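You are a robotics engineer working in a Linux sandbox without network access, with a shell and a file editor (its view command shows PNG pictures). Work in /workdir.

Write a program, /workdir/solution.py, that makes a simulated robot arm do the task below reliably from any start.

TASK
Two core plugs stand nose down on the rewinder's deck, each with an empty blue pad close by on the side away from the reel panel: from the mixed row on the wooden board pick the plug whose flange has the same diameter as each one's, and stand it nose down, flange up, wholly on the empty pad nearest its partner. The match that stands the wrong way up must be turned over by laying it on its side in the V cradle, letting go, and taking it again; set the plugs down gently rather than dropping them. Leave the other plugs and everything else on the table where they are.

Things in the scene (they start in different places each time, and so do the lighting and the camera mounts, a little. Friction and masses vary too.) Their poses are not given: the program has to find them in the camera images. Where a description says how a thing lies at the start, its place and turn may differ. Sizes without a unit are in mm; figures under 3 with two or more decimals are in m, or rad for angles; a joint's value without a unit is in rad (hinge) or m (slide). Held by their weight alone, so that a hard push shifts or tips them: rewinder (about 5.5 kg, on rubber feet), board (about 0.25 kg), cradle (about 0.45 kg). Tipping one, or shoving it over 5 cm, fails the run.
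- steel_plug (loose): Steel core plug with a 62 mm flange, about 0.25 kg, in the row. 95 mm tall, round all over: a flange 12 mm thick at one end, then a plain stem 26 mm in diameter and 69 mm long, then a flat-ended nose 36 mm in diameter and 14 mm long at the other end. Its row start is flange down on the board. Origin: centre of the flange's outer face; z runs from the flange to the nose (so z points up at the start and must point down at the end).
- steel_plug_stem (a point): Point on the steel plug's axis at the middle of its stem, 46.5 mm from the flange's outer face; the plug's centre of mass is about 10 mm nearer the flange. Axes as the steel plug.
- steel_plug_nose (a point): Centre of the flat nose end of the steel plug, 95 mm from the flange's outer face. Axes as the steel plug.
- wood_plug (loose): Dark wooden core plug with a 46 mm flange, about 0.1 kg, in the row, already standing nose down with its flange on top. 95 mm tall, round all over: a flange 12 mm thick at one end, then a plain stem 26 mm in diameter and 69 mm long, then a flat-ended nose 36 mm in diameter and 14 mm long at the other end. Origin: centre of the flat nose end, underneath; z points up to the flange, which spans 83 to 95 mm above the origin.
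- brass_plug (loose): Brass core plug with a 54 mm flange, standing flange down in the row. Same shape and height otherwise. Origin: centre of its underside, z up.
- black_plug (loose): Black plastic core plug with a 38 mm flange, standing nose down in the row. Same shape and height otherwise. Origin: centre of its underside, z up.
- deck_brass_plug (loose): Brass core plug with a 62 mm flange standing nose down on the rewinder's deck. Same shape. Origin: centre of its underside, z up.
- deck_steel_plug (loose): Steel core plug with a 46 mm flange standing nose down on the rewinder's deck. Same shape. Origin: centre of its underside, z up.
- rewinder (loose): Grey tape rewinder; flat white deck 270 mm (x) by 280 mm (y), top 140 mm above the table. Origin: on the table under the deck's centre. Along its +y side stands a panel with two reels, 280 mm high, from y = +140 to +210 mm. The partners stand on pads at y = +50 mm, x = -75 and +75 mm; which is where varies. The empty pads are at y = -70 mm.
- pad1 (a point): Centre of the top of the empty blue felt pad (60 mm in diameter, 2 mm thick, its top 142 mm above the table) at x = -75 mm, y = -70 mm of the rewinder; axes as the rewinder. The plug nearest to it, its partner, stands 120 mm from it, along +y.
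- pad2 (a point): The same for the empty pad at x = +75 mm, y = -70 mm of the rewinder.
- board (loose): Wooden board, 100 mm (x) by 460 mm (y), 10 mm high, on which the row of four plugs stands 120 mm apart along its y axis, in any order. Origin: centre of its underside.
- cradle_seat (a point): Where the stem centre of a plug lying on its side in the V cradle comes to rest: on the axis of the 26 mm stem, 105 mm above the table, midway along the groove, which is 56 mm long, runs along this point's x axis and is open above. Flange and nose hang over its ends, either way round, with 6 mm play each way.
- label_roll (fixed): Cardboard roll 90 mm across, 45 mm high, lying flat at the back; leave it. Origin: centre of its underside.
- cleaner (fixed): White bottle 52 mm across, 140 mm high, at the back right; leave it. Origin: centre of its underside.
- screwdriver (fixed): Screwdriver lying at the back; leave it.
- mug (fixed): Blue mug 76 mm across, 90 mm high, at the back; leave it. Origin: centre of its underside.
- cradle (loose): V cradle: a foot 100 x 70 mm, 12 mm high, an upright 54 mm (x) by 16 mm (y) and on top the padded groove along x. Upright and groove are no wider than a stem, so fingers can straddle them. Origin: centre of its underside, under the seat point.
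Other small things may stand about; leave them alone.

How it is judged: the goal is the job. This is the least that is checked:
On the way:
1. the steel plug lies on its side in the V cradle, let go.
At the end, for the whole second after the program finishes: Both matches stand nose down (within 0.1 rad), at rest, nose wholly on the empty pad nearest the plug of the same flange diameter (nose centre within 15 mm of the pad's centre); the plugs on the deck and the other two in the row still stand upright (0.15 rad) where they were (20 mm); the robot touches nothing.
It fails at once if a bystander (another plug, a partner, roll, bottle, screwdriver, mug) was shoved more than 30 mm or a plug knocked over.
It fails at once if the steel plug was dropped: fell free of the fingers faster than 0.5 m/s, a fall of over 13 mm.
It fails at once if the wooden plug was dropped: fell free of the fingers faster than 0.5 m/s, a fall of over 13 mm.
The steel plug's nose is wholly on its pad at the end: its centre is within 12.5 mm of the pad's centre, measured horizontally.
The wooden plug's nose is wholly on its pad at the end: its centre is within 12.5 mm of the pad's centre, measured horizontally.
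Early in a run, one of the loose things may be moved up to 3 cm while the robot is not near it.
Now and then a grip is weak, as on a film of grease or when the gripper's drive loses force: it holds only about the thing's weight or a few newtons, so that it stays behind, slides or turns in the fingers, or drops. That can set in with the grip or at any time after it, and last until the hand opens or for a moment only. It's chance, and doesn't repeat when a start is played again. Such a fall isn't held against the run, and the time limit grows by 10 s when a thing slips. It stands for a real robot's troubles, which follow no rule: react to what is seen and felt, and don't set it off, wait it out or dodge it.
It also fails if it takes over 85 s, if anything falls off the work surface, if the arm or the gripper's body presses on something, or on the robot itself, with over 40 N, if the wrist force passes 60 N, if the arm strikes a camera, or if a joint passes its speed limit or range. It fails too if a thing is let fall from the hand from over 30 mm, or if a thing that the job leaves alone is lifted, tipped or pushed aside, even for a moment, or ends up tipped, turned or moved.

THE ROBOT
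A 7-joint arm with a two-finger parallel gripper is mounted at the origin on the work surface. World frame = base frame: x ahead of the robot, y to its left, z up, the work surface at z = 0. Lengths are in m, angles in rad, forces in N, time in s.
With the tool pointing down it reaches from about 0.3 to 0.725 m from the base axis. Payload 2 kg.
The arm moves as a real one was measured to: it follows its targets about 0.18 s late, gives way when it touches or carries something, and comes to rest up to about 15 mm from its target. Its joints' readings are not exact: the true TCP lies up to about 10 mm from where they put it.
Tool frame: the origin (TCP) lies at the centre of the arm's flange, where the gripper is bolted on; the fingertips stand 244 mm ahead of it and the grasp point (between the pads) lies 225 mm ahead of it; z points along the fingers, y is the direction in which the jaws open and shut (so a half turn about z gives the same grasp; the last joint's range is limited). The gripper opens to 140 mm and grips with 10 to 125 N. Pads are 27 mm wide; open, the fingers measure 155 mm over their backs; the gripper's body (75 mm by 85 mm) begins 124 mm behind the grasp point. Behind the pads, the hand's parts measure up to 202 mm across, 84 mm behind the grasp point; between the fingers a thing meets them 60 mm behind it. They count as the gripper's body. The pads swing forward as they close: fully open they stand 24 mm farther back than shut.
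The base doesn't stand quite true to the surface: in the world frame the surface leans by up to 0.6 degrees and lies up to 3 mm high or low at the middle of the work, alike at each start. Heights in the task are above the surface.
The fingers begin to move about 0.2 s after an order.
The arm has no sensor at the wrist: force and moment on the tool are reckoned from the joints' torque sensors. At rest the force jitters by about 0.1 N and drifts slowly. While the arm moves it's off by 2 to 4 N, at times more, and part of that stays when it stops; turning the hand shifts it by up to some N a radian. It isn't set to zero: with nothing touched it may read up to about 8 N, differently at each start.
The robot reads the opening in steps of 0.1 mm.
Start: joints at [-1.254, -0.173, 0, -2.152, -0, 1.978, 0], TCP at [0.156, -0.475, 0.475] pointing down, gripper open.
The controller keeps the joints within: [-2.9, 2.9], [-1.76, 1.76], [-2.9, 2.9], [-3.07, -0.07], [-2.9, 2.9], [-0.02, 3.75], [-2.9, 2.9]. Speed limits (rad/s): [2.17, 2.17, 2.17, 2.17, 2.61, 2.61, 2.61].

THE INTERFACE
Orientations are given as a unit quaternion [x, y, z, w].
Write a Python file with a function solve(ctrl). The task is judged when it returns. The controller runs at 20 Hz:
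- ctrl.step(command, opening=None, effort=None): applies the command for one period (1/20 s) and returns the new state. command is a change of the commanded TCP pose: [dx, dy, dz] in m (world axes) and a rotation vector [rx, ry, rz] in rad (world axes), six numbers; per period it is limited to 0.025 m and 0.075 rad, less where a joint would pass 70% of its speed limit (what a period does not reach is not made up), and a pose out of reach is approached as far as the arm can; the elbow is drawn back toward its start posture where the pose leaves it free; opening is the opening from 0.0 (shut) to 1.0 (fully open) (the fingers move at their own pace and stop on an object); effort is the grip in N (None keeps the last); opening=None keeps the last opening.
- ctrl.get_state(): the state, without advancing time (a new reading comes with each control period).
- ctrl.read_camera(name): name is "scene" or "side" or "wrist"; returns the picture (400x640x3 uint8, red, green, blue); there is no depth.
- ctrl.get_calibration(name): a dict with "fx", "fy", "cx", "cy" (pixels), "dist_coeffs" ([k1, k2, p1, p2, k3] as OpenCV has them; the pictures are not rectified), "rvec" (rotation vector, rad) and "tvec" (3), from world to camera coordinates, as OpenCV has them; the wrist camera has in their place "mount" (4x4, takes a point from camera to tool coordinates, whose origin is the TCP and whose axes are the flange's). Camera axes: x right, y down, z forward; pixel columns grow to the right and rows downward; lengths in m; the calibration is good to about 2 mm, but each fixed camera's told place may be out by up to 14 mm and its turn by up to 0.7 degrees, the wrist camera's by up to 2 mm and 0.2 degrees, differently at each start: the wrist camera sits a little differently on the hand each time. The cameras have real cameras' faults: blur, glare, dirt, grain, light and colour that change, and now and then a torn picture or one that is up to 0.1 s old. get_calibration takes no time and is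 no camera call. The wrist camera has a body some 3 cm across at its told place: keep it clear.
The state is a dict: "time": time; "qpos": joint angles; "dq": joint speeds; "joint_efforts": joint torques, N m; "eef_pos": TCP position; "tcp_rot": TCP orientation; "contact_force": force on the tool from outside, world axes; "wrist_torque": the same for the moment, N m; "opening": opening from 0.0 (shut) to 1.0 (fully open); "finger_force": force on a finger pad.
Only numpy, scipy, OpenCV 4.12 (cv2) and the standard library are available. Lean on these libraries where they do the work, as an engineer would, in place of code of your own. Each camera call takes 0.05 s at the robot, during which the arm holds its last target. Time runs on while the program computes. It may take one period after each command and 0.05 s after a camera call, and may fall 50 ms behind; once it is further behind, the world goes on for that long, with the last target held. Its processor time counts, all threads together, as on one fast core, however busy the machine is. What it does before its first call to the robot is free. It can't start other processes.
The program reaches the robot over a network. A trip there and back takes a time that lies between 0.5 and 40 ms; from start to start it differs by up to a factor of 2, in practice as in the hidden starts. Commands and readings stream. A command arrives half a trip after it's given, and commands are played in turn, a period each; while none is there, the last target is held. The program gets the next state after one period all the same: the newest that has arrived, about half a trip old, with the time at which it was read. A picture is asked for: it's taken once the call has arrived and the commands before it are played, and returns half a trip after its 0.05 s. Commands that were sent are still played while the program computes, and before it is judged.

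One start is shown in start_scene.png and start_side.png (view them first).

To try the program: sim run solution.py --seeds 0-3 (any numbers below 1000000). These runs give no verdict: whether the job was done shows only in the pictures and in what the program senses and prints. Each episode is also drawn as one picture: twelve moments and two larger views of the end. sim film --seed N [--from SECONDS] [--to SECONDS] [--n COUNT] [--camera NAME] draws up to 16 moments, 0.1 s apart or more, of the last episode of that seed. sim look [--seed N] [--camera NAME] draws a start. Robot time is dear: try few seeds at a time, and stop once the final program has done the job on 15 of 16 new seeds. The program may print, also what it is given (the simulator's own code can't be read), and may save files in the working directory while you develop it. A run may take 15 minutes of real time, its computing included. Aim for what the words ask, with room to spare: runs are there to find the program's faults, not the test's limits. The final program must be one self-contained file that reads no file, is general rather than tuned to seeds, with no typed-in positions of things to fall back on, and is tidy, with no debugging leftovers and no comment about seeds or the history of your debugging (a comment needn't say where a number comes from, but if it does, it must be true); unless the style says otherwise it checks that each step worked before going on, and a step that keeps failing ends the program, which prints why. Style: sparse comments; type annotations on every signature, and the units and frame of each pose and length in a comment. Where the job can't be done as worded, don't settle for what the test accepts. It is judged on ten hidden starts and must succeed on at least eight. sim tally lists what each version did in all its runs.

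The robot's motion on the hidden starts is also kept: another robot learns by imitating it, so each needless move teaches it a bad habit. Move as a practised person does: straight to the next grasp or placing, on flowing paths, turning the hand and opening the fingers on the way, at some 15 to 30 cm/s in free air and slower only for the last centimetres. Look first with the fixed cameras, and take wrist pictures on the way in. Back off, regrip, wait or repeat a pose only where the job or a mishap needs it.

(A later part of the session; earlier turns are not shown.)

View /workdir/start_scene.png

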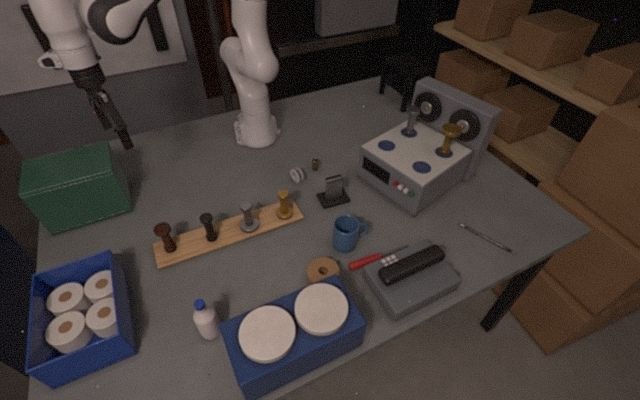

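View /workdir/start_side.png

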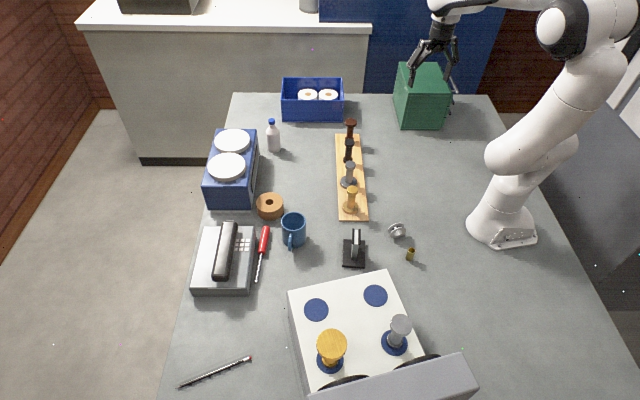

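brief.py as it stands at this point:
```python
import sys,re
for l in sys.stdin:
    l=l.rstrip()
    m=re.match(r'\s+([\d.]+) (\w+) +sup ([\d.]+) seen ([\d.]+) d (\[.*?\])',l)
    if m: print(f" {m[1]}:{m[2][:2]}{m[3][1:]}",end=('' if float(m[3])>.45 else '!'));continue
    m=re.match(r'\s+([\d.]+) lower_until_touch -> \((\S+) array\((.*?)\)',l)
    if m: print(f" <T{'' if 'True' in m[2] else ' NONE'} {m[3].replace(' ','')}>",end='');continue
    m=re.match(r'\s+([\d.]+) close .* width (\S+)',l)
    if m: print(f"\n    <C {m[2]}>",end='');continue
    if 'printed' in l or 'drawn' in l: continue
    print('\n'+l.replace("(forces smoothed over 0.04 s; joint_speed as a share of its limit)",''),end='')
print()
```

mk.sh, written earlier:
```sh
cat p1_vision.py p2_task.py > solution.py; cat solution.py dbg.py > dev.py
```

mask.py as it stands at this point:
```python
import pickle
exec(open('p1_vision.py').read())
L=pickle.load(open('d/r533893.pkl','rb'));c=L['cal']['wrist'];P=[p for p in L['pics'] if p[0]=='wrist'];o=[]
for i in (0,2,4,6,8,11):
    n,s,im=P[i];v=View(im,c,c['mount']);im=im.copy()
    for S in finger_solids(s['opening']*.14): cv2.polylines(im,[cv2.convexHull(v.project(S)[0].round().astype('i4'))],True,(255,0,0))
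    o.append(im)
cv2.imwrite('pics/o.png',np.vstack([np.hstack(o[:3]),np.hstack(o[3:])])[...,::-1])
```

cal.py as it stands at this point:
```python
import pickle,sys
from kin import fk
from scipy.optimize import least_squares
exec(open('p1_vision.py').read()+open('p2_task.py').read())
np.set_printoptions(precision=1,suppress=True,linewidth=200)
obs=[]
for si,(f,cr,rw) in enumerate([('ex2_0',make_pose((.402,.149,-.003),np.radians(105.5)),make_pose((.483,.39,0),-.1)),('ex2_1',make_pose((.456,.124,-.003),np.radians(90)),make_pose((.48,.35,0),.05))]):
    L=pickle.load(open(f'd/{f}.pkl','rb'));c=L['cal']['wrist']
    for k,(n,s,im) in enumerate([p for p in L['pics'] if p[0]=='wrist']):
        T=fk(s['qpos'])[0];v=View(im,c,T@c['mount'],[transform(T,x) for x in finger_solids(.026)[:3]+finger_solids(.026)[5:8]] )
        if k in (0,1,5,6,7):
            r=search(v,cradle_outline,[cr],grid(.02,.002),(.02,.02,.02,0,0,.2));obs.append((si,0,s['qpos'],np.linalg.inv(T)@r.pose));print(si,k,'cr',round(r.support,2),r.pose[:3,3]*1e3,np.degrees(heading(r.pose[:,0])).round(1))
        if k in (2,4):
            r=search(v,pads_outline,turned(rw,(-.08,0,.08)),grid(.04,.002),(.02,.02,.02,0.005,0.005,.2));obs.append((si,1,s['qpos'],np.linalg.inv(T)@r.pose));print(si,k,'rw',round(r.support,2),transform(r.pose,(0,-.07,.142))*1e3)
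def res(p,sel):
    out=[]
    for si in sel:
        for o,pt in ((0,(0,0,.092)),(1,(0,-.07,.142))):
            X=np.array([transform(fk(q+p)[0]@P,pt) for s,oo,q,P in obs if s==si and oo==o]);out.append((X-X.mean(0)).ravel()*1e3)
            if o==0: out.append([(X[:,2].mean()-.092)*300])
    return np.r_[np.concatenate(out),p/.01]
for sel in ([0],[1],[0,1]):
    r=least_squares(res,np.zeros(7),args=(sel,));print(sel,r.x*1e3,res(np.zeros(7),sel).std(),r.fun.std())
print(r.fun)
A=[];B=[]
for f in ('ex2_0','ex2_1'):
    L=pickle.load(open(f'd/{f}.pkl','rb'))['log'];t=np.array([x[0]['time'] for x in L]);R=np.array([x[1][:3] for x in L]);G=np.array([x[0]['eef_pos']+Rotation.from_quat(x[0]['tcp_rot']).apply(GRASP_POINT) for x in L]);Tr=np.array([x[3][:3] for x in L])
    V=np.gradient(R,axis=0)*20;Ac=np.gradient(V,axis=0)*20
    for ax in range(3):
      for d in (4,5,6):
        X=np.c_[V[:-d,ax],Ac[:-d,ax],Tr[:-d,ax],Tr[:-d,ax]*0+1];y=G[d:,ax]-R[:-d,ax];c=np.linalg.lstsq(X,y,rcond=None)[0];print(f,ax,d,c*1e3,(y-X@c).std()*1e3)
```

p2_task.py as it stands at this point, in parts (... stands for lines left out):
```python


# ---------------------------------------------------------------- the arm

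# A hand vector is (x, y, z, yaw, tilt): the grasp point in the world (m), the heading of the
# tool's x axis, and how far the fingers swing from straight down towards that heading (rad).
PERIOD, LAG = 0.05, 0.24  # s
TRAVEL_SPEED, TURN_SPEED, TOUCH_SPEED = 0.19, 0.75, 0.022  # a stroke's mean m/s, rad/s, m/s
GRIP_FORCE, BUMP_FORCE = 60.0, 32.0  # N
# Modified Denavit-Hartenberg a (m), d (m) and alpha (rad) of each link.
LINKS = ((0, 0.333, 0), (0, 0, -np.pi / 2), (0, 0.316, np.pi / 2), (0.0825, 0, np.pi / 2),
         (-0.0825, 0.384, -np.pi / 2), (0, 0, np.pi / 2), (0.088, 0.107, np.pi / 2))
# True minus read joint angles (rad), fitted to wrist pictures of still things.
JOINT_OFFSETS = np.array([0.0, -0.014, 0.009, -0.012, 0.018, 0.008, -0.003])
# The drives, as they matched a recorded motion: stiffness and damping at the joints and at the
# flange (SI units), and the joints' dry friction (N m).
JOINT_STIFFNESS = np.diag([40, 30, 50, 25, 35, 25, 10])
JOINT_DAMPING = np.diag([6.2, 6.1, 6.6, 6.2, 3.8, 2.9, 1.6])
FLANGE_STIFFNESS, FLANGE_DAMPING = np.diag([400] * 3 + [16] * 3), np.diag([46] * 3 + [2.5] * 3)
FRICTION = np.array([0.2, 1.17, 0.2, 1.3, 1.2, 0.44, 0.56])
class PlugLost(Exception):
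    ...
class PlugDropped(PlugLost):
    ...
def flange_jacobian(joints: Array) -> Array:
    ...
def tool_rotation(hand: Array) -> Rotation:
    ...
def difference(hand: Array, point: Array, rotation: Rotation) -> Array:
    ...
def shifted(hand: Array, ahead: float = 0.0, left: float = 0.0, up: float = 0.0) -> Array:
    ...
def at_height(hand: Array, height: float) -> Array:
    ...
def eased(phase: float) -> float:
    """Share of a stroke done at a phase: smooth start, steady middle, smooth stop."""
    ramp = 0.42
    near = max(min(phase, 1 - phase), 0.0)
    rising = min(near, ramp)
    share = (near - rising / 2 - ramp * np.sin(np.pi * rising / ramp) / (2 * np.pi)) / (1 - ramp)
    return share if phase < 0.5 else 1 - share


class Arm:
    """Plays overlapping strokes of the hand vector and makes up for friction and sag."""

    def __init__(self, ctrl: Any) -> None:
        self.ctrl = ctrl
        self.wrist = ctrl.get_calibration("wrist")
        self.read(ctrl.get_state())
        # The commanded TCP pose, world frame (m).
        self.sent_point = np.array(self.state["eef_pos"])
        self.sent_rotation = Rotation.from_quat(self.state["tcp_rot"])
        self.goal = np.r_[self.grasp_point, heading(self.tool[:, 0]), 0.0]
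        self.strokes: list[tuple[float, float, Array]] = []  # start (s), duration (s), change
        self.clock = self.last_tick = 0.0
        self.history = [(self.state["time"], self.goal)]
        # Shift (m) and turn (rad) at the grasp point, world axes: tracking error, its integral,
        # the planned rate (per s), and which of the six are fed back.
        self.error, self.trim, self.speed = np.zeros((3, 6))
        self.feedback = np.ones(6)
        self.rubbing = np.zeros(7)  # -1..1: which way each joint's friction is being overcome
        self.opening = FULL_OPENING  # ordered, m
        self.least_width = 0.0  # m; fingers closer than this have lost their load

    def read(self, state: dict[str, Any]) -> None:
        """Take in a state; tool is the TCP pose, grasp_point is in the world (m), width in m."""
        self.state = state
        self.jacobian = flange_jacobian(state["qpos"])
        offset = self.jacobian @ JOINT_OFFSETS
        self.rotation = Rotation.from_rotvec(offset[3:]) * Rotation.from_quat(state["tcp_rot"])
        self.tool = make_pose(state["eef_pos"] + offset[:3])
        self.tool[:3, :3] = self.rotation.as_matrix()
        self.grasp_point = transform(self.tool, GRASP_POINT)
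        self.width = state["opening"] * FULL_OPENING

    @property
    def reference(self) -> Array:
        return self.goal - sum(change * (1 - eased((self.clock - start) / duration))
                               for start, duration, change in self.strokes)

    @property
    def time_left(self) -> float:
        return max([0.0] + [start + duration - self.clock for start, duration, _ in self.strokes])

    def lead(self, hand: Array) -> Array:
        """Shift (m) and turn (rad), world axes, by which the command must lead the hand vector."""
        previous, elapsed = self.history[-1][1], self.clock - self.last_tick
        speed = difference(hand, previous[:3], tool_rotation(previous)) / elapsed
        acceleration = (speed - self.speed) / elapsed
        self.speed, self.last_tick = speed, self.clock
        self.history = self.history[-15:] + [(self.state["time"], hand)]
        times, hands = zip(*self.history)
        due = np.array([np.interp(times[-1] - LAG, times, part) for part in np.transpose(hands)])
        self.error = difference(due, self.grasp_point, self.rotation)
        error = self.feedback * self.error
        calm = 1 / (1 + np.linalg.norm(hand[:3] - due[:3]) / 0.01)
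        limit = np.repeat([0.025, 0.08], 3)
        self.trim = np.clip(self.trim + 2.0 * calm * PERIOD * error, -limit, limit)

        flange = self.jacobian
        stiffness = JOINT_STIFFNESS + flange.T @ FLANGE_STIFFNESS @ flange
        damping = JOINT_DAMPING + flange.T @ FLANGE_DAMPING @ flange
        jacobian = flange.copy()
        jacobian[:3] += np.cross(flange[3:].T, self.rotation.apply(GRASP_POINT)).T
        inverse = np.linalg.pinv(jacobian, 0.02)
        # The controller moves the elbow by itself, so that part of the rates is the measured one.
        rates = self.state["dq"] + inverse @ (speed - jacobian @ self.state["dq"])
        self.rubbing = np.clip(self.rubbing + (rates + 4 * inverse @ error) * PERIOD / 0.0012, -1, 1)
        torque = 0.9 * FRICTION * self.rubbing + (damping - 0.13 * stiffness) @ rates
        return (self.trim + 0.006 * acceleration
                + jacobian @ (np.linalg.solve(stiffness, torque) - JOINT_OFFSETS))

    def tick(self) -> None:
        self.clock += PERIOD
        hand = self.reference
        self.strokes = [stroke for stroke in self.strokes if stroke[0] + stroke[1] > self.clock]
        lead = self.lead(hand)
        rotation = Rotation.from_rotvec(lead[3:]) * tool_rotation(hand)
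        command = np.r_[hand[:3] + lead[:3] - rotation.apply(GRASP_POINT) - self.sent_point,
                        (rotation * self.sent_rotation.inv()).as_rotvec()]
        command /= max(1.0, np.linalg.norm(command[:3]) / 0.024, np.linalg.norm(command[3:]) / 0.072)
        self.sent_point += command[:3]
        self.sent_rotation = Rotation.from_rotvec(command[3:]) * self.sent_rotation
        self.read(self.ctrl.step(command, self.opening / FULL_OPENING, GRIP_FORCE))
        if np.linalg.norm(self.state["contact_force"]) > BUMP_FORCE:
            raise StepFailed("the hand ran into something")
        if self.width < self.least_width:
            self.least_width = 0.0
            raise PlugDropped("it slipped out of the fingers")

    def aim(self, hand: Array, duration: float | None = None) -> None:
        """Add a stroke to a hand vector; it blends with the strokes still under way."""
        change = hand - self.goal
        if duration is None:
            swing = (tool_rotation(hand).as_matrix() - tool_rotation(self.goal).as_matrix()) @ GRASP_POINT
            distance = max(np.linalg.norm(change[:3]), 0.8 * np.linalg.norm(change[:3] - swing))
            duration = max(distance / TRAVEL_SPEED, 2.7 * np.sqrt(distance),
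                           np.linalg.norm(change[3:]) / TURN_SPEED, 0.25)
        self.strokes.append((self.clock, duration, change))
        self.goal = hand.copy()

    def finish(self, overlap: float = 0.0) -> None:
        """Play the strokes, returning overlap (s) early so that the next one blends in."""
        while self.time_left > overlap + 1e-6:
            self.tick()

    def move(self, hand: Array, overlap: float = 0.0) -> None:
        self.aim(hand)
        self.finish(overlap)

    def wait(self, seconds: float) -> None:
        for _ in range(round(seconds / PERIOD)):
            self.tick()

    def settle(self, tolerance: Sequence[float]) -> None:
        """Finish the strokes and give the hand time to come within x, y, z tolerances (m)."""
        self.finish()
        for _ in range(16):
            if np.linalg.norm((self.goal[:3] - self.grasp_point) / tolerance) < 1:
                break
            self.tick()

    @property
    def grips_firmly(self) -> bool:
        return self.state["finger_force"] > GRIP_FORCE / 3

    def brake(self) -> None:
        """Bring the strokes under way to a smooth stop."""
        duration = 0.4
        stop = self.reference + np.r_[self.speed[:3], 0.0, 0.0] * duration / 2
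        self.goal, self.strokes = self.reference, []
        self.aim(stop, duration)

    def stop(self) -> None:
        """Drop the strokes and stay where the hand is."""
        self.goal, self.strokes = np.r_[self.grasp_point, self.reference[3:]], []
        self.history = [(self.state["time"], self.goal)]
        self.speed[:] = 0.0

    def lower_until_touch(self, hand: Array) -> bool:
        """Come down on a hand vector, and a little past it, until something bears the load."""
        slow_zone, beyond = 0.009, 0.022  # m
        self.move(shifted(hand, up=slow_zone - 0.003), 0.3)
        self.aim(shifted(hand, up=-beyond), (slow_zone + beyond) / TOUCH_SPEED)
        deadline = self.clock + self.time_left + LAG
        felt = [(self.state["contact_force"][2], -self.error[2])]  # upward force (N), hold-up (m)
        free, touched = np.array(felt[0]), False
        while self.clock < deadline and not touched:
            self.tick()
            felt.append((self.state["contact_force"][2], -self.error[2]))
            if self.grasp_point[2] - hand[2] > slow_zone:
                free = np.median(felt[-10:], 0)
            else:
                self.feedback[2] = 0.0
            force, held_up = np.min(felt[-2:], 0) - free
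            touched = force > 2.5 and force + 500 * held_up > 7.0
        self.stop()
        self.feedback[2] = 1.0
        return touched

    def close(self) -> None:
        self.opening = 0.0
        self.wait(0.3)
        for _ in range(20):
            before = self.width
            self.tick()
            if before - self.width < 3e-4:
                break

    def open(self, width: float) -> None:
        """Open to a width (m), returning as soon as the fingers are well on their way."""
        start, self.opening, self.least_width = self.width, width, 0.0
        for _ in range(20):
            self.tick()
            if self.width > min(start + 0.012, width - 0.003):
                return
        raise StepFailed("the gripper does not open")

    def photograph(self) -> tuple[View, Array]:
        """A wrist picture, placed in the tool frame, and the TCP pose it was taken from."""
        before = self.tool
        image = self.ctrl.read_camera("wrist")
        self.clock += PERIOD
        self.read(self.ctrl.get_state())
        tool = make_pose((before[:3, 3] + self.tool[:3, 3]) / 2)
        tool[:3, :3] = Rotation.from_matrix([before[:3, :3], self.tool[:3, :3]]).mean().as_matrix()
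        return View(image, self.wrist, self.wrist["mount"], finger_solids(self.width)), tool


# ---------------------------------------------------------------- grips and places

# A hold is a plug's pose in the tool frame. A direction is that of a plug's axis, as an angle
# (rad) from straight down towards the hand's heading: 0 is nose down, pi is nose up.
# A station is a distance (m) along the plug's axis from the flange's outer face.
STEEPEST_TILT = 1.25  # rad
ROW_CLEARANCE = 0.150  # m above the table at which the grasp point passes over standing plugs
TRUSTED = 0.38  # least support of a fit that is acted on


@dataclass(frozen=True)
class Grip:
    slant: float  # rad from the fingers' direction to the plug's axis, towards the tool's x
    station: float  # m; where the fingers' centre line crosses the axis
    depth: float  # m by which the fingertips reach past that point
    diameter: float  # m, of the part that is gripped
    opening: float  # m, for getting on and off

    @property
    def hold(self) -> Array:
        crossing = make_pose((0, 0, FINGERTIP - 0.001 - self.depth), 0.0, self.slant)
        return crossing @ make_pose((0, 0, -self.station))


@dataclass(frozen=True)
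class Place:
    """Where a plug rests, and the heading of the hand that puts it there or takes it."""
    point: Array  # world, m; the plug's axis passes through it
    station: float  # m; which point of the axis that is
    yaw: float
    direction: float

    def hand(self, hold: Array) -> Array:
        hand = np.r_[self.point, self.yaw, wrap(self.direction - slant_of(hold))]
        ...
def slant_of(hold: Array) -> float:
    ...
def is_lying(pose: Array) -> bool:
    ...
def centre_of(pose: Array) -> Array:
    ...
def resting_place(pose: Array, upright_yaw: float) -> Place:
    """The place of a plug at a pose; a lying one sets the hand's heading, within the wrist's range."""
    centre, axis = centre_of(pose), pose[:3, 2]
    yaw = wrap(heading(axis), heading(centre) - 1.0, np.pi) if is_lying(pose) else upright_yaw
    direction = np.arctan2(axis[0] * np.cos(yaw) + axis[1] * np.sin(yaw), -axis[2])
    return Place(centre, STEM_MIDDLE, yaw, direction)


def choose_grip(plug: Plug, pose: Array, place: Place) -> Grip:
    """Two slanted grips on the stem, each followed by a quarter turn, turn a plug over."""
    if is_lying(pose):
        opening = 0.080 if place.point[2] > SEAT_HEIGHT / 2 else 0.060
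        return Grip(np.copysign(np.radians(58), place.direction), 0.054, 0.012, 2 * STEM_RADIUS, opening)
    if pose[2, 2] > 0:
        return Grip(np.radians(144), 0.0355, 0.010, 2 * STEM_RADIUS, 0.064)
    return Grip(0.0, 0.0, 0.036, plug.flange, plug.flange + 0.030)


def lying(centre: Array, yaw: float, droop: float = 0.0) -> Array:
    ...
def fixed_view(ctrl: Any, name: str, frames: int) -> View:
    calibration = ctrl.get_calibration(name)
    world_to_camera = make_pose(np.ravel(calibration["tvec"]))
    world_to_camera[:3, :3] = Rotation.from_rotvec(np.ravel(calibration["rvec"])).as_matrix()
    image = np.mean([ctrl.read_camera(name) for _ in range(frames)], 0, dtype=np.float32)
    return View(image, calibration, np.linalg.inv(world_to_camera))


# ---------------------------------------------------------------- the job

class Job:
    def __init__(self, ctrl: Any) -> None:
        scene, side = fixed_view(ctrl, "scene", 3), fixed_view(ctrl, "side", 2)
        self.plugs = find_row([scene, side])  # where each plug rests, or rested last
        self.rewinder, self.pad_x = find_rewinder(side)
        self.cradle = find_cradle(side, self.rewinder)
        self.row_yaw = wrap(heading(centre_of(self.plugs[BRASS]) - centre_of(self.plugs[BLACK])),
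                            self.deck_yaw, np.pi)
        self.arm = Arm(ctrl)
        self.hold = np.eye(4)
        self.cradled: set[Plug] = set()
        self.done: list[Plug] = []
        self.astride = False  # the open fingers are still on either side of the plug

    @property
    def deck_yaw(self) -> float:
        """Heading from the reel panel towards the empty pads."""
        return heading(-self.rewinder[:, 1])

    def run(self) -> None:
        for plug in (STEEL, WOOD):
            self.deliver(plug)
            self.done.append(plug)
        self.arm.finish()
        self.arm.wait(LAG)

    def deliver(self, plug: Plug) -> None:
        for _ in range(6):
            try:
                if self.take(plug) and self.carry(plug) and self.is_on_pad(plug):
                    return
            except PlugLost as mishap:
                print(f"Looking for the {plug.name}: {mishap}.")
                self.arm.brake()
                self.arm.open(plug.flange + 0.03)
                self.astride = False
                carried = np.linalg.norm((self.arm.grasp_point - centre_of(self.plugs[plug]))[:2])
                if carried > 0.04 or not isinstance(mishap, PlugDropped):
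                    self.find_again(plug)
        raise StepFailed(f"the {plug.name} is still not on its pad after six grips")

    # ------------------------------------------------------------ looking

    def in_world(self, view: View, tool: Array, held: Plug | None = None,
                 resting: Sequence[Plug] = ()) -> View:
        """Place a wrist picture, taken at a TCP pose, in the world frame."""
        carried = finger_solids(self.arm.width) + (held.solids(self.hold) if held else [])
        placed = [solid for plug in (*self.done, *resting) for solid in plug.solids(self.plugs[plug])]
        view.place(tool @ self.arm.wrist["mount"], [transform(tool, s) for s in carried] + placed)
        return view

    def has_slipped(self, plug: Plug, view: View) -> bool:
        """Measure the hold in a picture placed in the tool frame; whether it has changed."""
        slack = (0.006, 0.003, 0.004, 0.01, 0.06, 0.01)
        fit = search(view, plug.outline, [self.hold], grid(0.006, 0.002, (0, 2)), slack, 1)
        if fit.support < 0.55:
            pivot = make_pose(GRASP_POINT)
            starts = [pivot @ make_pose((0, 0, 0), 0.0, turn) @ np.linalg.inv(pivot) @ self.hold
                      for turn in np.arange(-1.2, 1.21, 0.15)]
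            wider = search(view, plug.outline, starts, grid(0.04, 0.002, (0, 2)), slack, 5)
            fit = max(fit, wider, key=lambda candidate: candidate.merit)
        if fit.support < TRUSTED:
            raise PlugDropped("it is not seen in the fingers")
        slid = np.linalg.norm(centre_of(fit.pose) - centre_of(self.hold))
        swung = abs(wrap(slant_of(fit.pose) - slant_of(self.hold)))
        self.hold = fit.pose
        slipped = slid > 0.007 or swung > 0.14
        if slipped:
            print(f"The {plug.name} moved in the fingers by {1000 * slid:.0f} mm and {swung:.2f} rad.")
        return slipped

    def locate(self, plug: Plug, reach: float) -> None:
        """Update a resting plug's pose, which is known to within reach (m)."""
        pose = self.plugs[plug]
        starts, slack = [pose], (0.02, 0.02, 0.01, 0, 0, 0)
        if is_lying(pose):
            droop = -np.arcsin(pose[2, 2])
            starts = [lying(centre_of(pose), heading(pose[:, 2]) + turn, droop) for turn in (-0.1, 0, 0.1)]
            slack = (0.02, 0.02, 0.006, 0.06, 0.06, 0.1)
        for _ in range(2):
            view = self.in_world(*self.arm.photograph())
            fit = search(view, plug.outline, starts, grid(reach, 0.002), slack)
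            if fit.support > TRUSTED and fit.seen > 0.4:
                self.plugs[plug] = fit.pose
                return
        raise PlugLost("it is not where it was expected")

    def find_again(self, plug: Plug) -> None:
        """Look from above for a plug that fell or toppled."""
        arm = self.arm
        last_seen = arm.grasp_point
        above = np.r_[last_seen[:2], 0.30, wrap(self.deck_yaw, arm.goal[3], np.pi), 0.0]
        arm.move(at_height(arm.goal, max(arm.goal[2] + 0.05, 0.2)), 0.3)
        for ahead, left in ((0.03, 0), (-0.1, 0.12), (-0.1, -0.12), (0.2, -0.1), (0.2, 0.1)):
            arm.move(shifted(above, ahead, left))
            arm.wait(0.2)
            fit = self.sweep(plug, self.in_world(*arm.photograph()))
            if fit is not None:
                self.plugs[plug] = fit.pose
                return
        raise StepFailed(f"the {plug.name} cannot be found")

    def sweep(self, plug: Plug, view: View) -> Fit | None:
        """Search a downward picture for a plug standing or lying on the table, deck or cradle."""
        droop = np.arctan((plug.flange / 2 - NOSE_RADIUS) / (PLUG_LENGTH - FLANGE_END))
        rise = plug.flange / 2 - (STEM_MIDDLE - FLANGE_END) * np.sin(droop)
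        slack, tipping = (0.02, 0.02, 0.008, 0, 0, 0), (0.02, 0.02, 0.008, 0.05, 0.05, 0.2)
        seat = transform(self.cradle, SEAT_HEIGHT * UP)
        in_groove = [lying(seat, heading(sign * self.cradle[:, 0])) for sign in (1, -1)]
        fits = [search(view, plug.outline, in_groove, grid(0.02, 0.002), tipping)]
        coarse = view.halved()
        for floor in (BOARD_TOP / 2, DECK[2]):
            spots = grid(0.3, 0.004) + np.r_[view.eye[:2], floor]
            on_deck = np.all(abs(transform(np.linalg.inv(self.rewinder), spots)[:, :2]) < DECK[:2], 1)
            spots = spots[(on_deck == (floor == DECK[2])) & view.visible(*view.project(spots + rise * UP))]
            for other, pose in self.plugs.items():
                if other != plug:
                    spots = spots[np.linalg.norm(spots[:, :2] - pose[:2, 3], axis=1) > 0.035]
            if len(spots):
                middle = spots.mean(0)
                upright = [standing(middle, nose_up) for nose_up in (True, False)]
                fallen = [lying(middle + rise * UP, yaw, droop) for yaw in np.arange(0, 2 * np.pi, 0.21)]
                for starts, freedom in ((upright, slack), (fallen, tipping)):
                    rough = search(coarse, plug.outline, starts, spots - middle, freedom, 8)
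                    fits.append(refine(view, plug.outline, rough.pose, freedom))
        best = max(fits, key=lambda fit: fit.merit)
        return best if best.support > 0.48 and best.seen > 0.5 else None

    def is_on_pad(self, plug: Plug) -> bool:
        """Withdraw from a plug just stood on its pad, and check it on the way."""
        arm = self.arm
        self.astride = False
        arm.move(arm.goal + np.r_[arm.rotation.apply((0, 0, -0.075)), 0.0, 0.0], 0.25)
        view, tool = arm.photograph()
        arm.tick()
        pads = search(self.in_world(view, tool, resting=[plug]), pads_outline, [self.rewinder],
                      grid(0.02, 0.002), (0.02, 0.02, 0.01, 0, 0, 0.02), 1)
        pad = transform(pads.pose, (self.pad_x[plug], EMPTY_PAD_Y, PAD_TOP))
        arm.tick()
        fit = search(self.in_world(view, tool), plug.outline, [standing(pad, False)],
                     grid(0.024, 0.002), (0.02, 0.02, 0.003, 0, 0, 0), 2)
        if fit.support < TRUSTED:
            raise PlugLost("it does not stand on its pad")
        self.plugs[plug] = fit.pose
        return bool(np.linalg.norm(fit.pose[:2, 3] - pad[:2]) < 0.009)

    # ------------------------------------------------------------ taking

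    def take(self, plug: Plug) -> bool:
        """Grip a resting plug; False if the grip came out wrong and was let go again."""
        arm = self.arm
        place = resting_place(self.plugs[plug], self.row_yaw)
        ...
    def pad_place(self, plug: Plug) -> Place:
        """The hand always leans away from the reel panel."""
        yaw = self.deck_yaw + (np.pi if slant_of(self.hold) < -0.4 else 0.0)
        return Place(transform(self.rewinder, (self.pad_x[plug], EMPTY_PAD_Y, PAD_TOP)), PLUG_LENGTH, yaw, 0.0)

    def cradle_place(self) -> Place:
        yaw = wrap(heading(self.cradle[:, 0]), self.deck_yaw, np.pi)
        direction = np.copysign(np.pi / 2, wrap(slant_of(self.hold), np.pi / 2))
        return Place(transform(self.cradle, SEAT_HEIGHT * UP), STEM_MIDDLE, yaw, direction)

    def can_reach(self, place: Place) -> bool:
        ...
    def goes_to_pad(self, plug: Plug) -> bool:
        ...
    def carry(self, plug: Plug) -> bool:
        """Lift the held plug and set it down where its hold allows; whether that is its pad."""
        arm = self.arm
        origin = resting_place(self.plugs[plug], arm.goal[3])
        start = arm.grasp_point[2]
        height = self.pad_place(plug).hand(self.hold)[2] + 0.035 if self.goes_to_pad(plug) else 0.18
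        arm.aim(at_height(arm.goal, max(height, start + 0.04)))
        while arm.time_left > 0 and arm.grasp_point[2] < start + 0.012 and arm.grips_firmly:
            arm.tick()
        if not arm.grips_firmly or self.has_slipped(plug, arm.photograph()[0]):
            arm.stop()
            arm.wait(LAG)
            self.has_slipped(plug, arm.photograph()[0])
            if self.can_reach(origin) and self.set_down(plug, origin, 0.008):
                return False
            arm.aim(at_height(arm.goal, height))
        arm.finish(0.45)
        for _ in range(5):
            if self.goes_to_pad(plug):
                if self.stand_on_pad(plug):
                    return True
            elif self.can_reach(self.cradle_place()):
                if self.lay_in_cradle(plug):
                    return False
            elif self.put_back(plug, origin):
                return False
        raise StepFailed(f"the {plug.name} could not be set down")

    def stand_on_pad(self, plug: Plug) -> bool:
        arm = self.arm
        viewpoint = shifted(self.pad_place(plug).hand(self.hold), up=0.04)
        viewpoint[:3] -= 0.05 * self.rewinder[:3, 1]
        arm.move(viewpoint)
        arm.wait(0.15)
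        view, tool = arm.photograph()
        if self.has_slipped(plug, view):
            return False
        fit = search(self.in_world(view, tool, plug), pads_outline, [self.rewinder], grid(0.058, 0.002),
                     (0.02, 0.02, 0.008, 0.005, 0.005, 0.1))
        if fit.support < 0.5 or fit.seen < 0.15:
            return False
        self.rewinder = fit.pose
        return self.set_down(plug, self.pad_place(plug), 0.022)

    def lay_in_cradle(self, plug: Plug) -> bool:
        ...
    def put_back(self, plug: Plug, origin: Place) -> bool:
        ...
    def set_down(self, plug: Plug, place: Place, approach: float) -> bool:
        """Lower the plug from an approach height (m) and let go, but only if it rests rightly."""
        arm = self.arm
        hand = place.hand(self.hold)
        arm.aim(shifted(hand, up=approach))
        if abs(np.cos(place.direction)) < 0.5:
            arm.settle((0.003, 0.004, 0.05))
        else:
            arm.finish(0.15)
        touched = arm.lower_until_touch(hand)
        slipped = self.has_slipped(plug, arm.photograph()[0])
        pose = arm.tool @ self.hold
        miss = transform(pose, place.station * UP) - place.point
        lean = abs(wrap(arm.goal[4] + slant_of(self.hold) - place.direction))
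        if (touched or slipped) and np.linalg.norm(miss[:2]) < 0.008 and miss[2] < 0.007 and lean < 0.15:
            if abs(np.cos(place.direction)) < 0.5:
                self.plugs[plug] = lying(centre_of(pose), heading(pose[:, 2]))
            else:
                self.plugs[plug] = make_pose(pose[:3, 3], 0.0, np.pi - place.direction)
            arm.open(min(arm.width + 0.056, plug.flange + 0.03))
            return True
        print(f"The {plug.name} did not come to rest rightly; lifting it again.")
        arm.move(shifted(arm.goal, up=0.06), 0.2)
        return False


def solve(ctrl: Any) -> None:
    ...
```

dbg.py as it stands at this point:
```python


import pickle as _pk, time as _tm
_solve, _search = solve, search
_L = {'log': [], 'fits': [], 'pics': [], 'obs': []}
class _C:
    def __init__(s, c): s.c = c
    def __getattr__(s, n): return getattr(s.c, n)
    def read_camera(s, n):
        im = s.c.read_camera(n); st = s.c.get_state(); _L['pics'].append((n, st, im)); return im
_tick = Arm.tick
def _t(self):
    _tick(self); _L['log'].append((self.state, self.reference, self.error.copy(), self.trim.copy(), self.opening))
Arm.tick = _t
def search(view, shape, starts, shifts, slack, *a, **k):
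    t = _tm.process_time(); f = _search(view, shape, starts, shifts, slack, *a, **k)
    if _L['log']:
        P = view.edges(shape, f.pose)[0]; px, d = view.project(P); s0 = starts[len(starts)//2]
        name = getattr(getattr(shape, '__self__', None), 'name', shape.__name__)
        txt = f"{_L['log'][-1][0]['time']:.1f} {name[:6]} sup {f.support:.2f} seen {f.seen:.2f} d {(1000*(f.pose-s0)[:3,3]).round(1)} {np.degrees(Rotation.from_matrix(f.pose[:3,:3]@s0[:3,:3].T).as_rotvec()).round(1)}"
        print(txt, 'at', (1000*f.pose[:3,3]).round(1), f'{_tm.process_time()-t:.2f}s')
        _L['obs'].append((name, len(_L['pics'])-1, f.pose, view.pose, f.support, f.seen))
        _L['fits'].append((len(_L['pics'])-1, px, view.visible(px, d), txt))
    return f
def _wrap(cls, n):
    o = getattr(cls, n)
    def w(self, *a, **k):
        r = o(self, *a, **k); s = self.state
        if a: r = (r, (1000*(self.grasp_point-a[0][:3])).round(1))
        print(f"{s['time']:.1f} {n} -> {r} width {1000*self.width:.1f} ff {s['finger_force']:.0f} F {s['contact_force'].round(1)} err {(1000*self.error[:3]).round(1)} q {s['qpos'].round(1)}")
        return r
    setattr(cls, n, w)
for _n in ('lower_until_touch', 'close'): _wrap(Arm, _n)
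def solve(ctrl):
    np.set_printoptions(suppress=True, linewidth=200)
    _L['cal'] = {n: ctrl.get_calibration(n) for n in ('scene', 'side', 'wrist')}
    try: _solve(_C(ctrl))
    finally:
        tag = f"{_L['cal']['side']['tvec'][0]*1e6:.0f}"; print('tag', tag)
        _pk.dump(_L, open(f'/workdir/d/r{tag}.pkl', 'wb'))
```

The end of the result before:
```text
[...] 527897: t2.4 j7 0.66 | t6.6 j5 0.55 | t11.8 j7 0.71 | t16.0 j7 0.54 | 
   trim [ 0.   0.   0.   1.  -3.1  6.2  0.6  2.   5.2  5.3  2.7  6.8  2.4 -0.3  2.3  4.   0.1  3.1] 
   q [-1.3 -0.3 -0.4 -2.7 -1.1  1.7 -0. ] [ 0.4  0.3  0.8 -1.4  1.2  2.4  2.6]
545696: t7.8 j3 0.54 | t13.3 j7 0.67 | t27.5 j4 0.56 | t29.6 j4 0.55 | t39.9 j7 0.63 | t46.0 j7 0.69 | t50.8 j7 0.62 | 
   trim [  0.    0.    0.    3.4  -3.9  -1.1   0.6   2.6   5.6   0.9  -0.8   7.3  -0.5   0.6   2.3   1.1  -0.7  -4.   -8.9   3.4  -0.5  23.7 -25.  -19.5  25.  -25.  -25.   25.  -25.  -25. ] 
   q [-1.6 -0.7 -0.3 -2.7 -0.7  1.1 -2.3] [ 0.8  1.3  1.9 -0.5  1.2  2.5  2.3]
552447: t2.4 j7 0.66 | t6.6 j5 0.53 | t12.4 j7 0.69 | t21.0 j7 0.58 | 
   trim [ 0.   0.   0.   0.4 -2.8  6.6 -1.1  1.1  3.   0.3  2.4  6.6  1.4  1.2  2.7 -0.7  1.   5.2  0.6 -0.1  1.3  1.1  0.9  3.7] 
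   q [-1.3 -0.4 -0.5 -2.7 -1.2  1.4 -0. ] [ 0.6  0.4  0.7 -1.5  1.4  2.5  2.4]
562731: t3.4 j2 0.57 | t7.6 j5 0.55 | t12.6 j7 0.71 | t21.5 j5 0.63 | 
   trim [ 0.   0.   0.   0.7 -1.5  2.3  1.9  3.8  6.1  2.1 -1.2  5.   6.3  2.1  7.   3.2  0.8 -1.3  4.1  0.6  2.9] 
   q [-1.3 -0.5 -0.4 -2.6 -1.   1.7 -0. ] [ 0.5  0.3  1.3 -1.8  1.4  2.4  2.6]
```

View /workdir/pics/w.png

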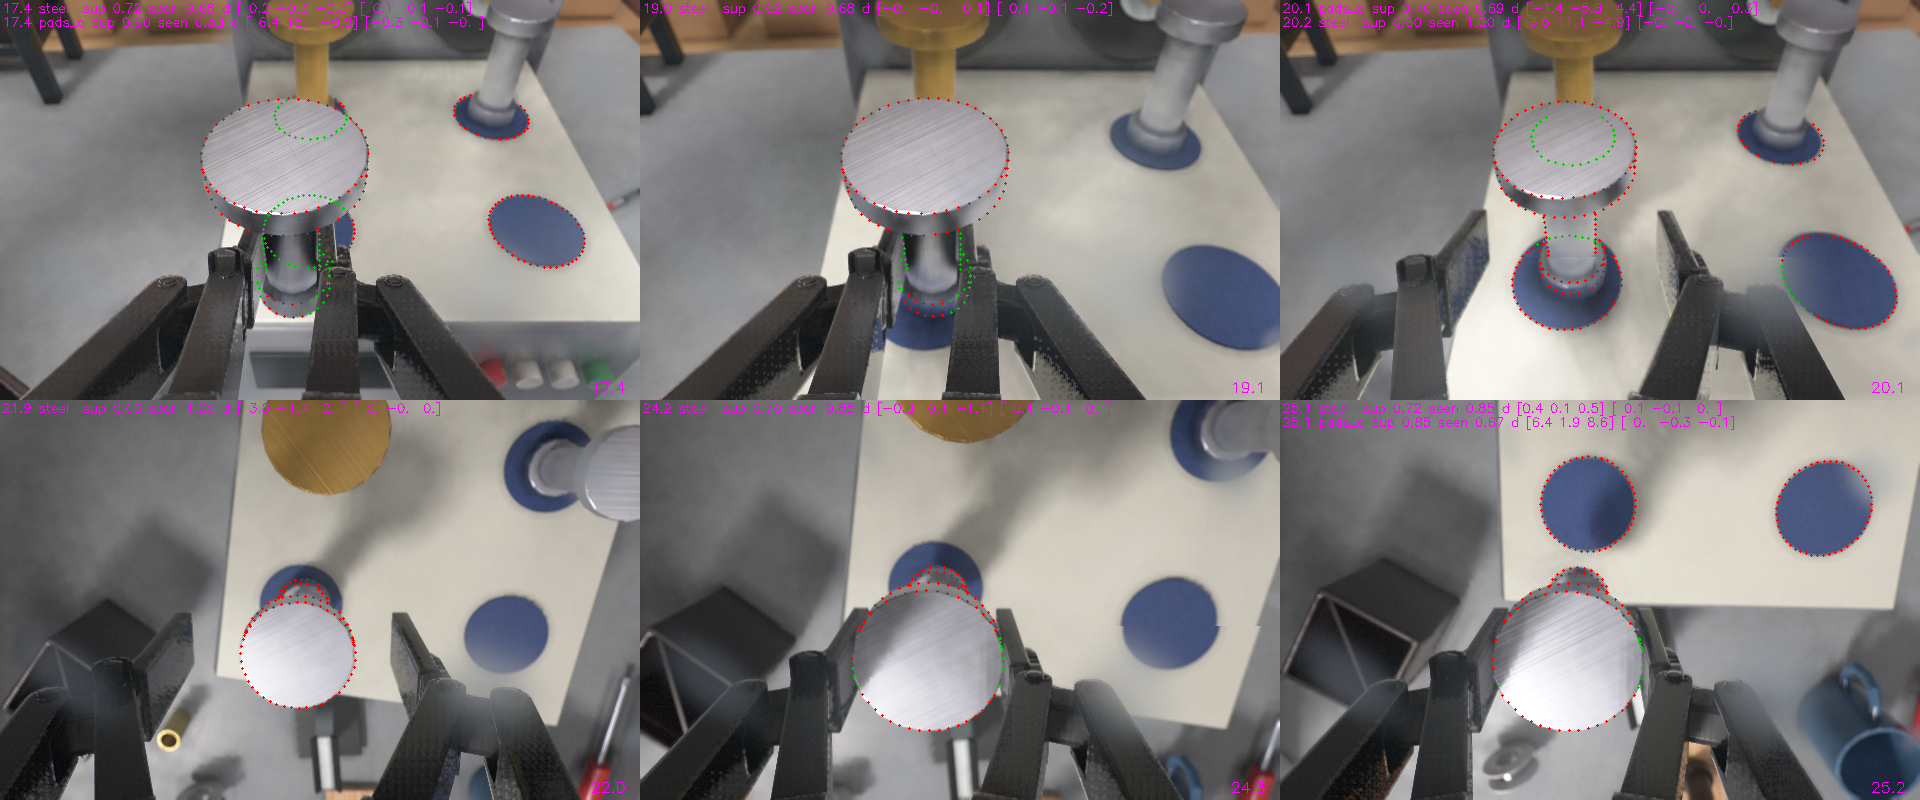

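```bash
cd /workdir; python3 - <<'E'
s=open('p1_vision.py').read()
def rep(a,b):
    global s
    assert s.count(a)==1,(a,s.count(a))
    s=s.replace(a,b)
open('p1_vision.py','w').write(s)
s=open('p2_task.py').read()
rep("0.19, 0.75, 0.022","0.19, 0.68, 0.022")
rep("# True minus read","JOINT_SPEEDS = 0.58 * np.array([2.17] * 4 + [2.61] * 3)  # rad/s, short of where commands are cut\n# True minus read")
rep('''        command /= max(1.0, np.linalg.norm(command[:3]) / 0.024, np.linalg.norm(command[3:]) / 0.072)
''','''        rates = np.linalg.pinv(self.jacobian, 0.02) @ command / PERIOD
        command /= max(1.0, np.linalg.norm(command[:3]) / 0.024, np.linalg.norm(command[3:]) / 0.072,
                       np.max(abs(rates) / JOINT_SPEEDS))
''')
rep("calm = 1 / (1 + np.linalg.norm(hand[:3] - due[:3]) / 0.01)","calm = 1 / (1 + np.linalg.norm((hand - due) / [0.01, 0.01, 0.01, 0.1, 0.1]))")
rep("[0.025, 0.08], 3","[0.08, 0.25], 3")
rep('''    def settle(self, tolerance: Sequence[float]) -> None:''','''    def settle(self, tolerance: Sequence[float]) -> None:''')
rep('''        for _ in range(16):
            if np.linalg.norm((self.goal[:3] - self.grasp_point) / tolerance) < 1:
                break
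            self.tick()
''','''        for waited in range(60):
            if np.linalg.norm((self.goal[:3] - self.grasp_point) / tolerance) < 1 + (waited / 25) ** 2:
                return
            self.tick()
        raise StepFailed("the hand does not get to where it is sent")
''')
rep('''hand: Array) -> bool:
        """Come down on a hand vector, and a little past it, until something bears the load."""
        slow_zone, beyond = 0.009, 0.022  # m
''','''hand: Array, beyond: float) -> bool:
        """Come down on a hand vector, and up to beyond (m) past it, until something bears the load."""
        slow_zone = 0.009  # m
''')
rep('''        self.stop()
        self.feedback[2] = 1.0
''','''        self.goal, self.strokes = np.r_[self.grasp_point, hand[3:]], []
        self.history = [(self.state["time"], self.goal)]
        self.speed[:], self.feedback[2] = 0.0, 1.0
''')
a=s.index("    def stop(self)");b=s.index("    def lower_until_touch(");s=s[:a]+s[b:]
a=s.index("        slack = (0.006, 0.003");b=s.index("        self.hold = fit.pose\n")
s=s[:a]+'''        slack = (0.006, 0.003, 0.004, 0.01, 0.06, 0.01)
        fit = search(view, plug.outline, [self.hold], grid(0.010, 0.002, (0, 2)), slack, 2)
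        if fit.support < 0.42:
            # A plug that hangs by its flange can slide, but its weight keeps it from swinging.
            swing = 0.15 if self.arm.width > 3 * STEM_RADIUS else 1.2
            pivot = make_pose(GRASP_POINT)
            starts = [pivot @ make_pose((0, 0, 0), 0.0, turn) @ np.linalg.inv(pivot) @ self.hold
                      for turn in np.arange(-swing, swing + 0.01, 0.15)]
            fit = search(view, plug.outline, starts, grid(0.04, 0.002, (0, 2)), slack, 6)
            if fit.support < 0.5:
                return False
        slid = np.linalg.norm((centre_of(fit.pose) - centre_of(self.hold))[::2])
        swung = abs(wrap(slant_of(fit.pose) - slant_of(self.hold)))
'''+s[b:]
rep("slid > 0.007","slid > 0.009")
rep('whether it has changed."""','whether it plainly changed."""')
rep("start + 0.012 and arm.grips_firmly","start + 0.028 and arm.grips_firmly")
rep('''            arm.stop()
            arm.wait(LAG)
            self.has_slipped(plug, arm.photograph()[0])
            if self.can_reach(origin) and self.set_down(plug, origin, 0.008):
                return False
''','''            print(f"The grip on the {plug.name} is weak; putting it down to take it afresh.")
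            arm.brake()
            arm.finish()
            self.has_slipped(plug, arm.photograph()[0])
            if self.can_reach(origin) and self.set_down(plug, origin, 0.012):
                return False
''')
rep('''    direction: float

''','''    direction: float
    doubt: float = 0.0  # m by which the support may lie lower; 0 where the plug has just rested

''')
rep("PLUG_LENGTH, yaw, 0.0)","PLUG_LENGTH, yaw, 0.0, 0.022)")
rep("STEM_MIDDLE, yaw, direction)\n\n    def can_reach","STEM_MIDDLE, yaw, direction, 0.018)\n\n    def can_reach")
rep('''        if abs(np.cos(place.direction)) < 0.5:
            arm.settle((0.003, 0.004, 0.05))
        else:
            arm.finish(0.15)
        touched = arm.lower_until_touch(hand)
''','''        arm.settle((0.003, 0.004, 0.05))
        touched = arm.lower_until_touch(hand, max(place.doubt, 0.006)) or not place.doubt
''')
a=s.index("        view, tool = arm.photograph()\n        arm.tick()\n        pads");b=s.index("    # ------------------------------------------------------------ taking")
s=s[:a]+'''        for _ in range(2):
            view, tool = arm.photograph()
            arm.tick()
            pads = search(self.in_world(view, tool, resting=[plug]), pads_outline, [self.rewinder],
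                          grid(0.02, 0.002), (0.02, 0.02, 0.01, 0, 0, 0.02), 1)
            pad = transform(pads.pose, (self.pad_x[plug], EMPTY_PAD_Y, PAD_TOP))
            arm.tick()
            fit = search(self.in_world(view, tool), plug.outline, [standing(pad, False)],
                         grid(0.024, 0.002), (0.02, 0.02, 0.003, 0, 0, 0), 2)
            if fit.support > TRUSTED:
                self.plugs[plug] = fit.pose
                if np.linalg.norm(fit.pose[:2, 3] - pad[:2]) < 0.009:
                    return True
            arm.finish()
            arm.wait(LAG)
        if fit.support <= TRUSTED:
            raise PlugLost("it does not stand on its pad")
        return False

'''+s[b:]
rep('''        last_seen = arm.grasp_point
        above = np.r_[last_seen[:2], 0.30,''','''        above = np.r_[arm.grasp_point[:2], 0.35,''')
rep('''            arm.move(shifted(above, ahead, left))
''','''            viewpoint = shifted(above, ahead, left)
            radius = np.linalg.norm(viewpoint[:2])
            viewpoint[:2] *= np.clip(radius, 0.35, 0.62) / radius
            arm.move(viewpoint)
''')
rep("max(arm.goal[2] + 0.05, 0.2)), 0.3)","max(arm.goal[2] + 0.05, 0.25)), 0.4)")
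a=s.index("        coarse = view.halved()");b=s.index("        best = max(fits, key=lambda fit: fit.merit)\n        return best if")
s=s[:a]+'''        others = [pose[:2, 3] for other, pose in self.plugs.items() if other != plug]
        others += [transform(self.rewinder, (x, PARTNER_Y, 0))[:2] for x in PAD_XS]
        coarse = view.halved()
        for floor in (BOARD_TOP / 2, DECK[2]):
            spots = grid(0.35, 0.008 * (view.eye[2] - floor)) + np.r_[view.eye[:2], floor]
            on_deck = np.all(abs(transform(np.linalg.inv(self.rewinder), spots)[:, :2]) < DECK[:2], 1)
            spots = spots[(on_deck == (floor == DECK[2])) & view.visible(*view.project(spots))]
            vacant = np.linalg.norm(spots[:, None, :2] - others, axis=2).min(1, initial=1.0) > 0.045
            upright = [standing(np.zeros(3), nose_up) for nose_up in (True, False)]
            fallen = [lying(rise * UP, yaw, droop) for yaw in np.arange(0, 2 * np.pi, 0.175)]
            for poses, where, freedom in ((upright, spots[vacant], slack), (fallen, spots, tipping)):
                if len(where):
                    middle = where.mean(0)
                    starts = [make_pose(middle) @ pose for pose in poses]
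                    rough = search(coarse, plug.outline, starts, where - middle, freedom, 10)
                    fits.append(refine(view, plug.outline, rough.pose, freedom))
'''+s[b:]
rep('''        opening = 0.080 if place.point[2] > SEAT_HEIGHT / 2 else 0.060
        return Grip(np.copysign(np.radians(58), place.direction), 0.054, 0.012, 2 * STEM_RADIUS, opening)
''','''        if abs(place.point[2] - SEAT_HEIGHT) < 0.02:
            return Grip(np.copysign(np.radians(58), place.direction), 0.054, 0.012, 2 * STEM_RADIUS, 0.080)
        return Grip(np.copysign(np.radians(65), place.direction), 0.050, 0.010, 2 * STEM_RADIUS, 0.056)
''')
open('p2_task.py','w').write(s)
s=open('dbg.py').read()
s=s.replace("px, d = view.project(P); s0","px, d = view.project(P); vis = view.visible(px, d); px = px * 640 / view.image.shape[1]; s0").replace("px, view.visible(px, d), txt","px, vis, txt")
open('dbg.py','w').write(s)
E
sh mk.sh; sim run dev.py --seeds 6,8,11,12,13,14,15,16 > log1.txt; python3 brief.py < log1.txt
```

```text

seed 6: ran (35.14 s, 0.72 s of it while the program computed)
  peaks : {'wrist_N': 9.46, 'joint_speed': 0.61} 4.3:st.54
    <C 23.5> 6.8:st.54 9.6:st.56 9.6:cr.66 <T [0.6,0.6,2.1]> 11.8:st.59 13.8:st.59
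    <C 22.8> 15.9:st.67 18.5:st.74 18.5:pa.88 <T [2.,3.3,-0.6]> 20.3:st.68 21.3:pa.83 21.4:st.63 24.7:wo.50
    <C 43.8> 27.0:wo.64 30.6:wo.66 30.6:pa.89 <T [-0.1,1.1,-0.4]> 32.4:wo.48 33.4:pa.89 33.5:wo.51
    tag 545696
seed 8: ran (36.57 s, 0.7 s of it while the program computed)
  peaks : {'wrist_N': 7.72, 'joint_speed': 0.66} 3.3:st.60
    <C 23.8> 5.7:st.66 8.4:st.67 8.4:cr.76 <T [-2.2,0.3,3.6]> 10.9:st.61 13.1:st.69
    <C 22.9> 15.1:st.72 17.7:st.72 17.7:pa.86 <T [1.7,4.2,-1.5]> 19.7:st.61
    The steel plug did not come to rest rightly; lifting it again. 21.1:st.74 21.1:pa.91 <T [2.2,3.4,-0.5]> 23.1:st.60 24.2:pa.89 24.2:st.59 27.0:wo.64
    <C 43.8> 29.3:wo.66 32.1:wo.67 32.1:pa.92 <T [-0.2,1.4,5.8]> 33.7:wo.65 34.8:pa.86 34.9:wo.59
    tag 552447
seed 11: ran (35.01 s, 0.62 s of it while the program computed)
  peaks : {'wrist_N': 8.63, 'joint_speed': 0.7} 3.5:st.56
    <C 23.8> 5.8:st.60 8.4:st.61 8.4:cr.69 <T [0.8,2.1,-0.9]> 11.0:st.65 13.0:st.66
    <C 23.2> 15.7:st.61 18.2:st.72 18.2:pa.93 <T [1.8,3.1,-1.]> 20.2:st.71 21.2:pa.86 21.3:st.71 24.8:wo.66
    <C 43.9> 27.0:wo.70 30.6:wo.71 30.6:pa.97 <T [0.6,1.2,1.3]> 32.3:wo.70 33.3:pa.85 33.3:wo.73
    tag 573895
seed 12: ran (35.28 s, 0.72 s of it while the program computed)
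  peaks : {'wrist_N': 8.15, 'joint_speed': 0.6} 3.5:st.69
    <C 23.7> 5.8:st.70
    The steel plug moved in the fingers by 10 mm and 0.01 rad.
    The grip on the steel plug is weak; putting it down to take it afresh. 6.3:st.70 <T [3.3,-1.2,8.7]> 8.1:st.38! 8.1:st.38!
    The steel plug did not come to rest rightly; lifting it again. 11.6:st.54 11.6:cr.78 <T [-1.6,-0.4,3.7]> 14.0:st.59 16.0:st.69
    <C 22.9> 18.1:st.74 20.7:st.77 20.7:pa.86 <T [1.3,2.5,-0.1]> 22.6:st.75 23.6:pa.89 23.6:st.69 25.8:wo.59
    <C 43.9> 28.0:wo.74 30.6:wo.75 30.6:pa.93 <T [0.9,1.2,-5.8]> 32.5:wo.64 33.6:pa.91 33.6:wo.65
    tag 543375
seed 13: ran (31.95 s, 0.46 s of it while the program computed)
  peaks : {'wrist_N': 7.81, 'joint_speed': 0.64} 3.2:st.53
    <C 23.7> 5.5:st.65 8.2:st.68 8.2:cr.88 <T [0.3,1.5,1.]> 10.4:st.63 12.5:st.74
    <C 22.9> 14.6:st.73 17.1:st.77 17.1:pa.89 <T [2.1,2.4,-1.7]> 19.1:st.74 20.1:pa.81 20.2:st.75 22.4:wo.53
    <C 43.9> 24.8:wo.82 27.4:wo.76 27.4:pa.92 <T [0.,1.6,-3.5]> 29.2:wo.73 30.2:pa.93 30.3:wo.61
    tag 534882
seed 14: ran (32.02 s, 0.62 s of it while the program computed)
  peaks : {'wrist_N': 7.93, 'joint_speed': 0.61} 3.9:st.56
    <C 23.6> 6.2:st.62 9.0:st.68 9.0:cr.74 <T [-2.,0.7,3.5]> 11.3:st.54 13.4:st.62
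    <C 23.1> 15.7:st.69 18.2:st.77 18.2:pa.84 <T [1.2,3.2,-0.1]> 20.1:st.75 21.1:pa.71 21.2:st.65 21.7:pa.89 21.7:st.67 23.4:wo.51
    <C 43.8> 25.7:wo.70 27.6:wo.71 27.6:pa.95 <T [0.3,1.1,-0.2]> 29.3:wo.56 30.3:pa.89 30.3:wo.61
    tag 570365
seed 15: ran (36.64 s, 0.57 s of it while the program computed)
  peaks : {'wrist_N': 9.17, 'joint_speed': 0.67} 3.8:st.72
    <C 23.7> 6.4:st.68 9.1:st.64 9.1:cr.81 <T [0.8,0.7,1.2]> 11.3:st.68 13.4:st.66
    <C 22.9> 15.8:st.76 18.4:st.75 18.4:pa.94 <T [1.5,3.2,-2.2]> 20.3:st.74 21.3:pa.86 21.4:st.69 25.5:wo.70
    <C 43.8> 27.8:wo.68 32.0:wo.69 32.0:pa.96 <T [0.2,0.8,-0.7]> 33.9:wo.66 34.9:pa.88 35.0:wo.66
    tag 549203
seed 16: ran (33.72 s, 1.17 s of it while the program computed)
  peaks : {'wrist_N': 10.19, 'joint_speed': 0.68} 3.4:st.58
    <C 23.8> 6.0:st.60 8.8:st.73 8.8:cr.77 <T [-0.5,0.7,0.8]> 11.5:st.64 13.5:st.67
    <C 23.0> 15.8:st.67 18.4:st.72 18.4:pa.93 <T [1.4,2.5,-0.1]> 20.3:st.78 21.3:pa.74 21.4:st.67 23.8:wo.57
    <C 43.8> 26.1:wo.66 28.8:wo.73 28.8:pa.92 <T [1.3,2.1,-8.7]> 31.0:wo.67 32.0:pa.88 32.0:wo.57
    tag 539397
8 run
```

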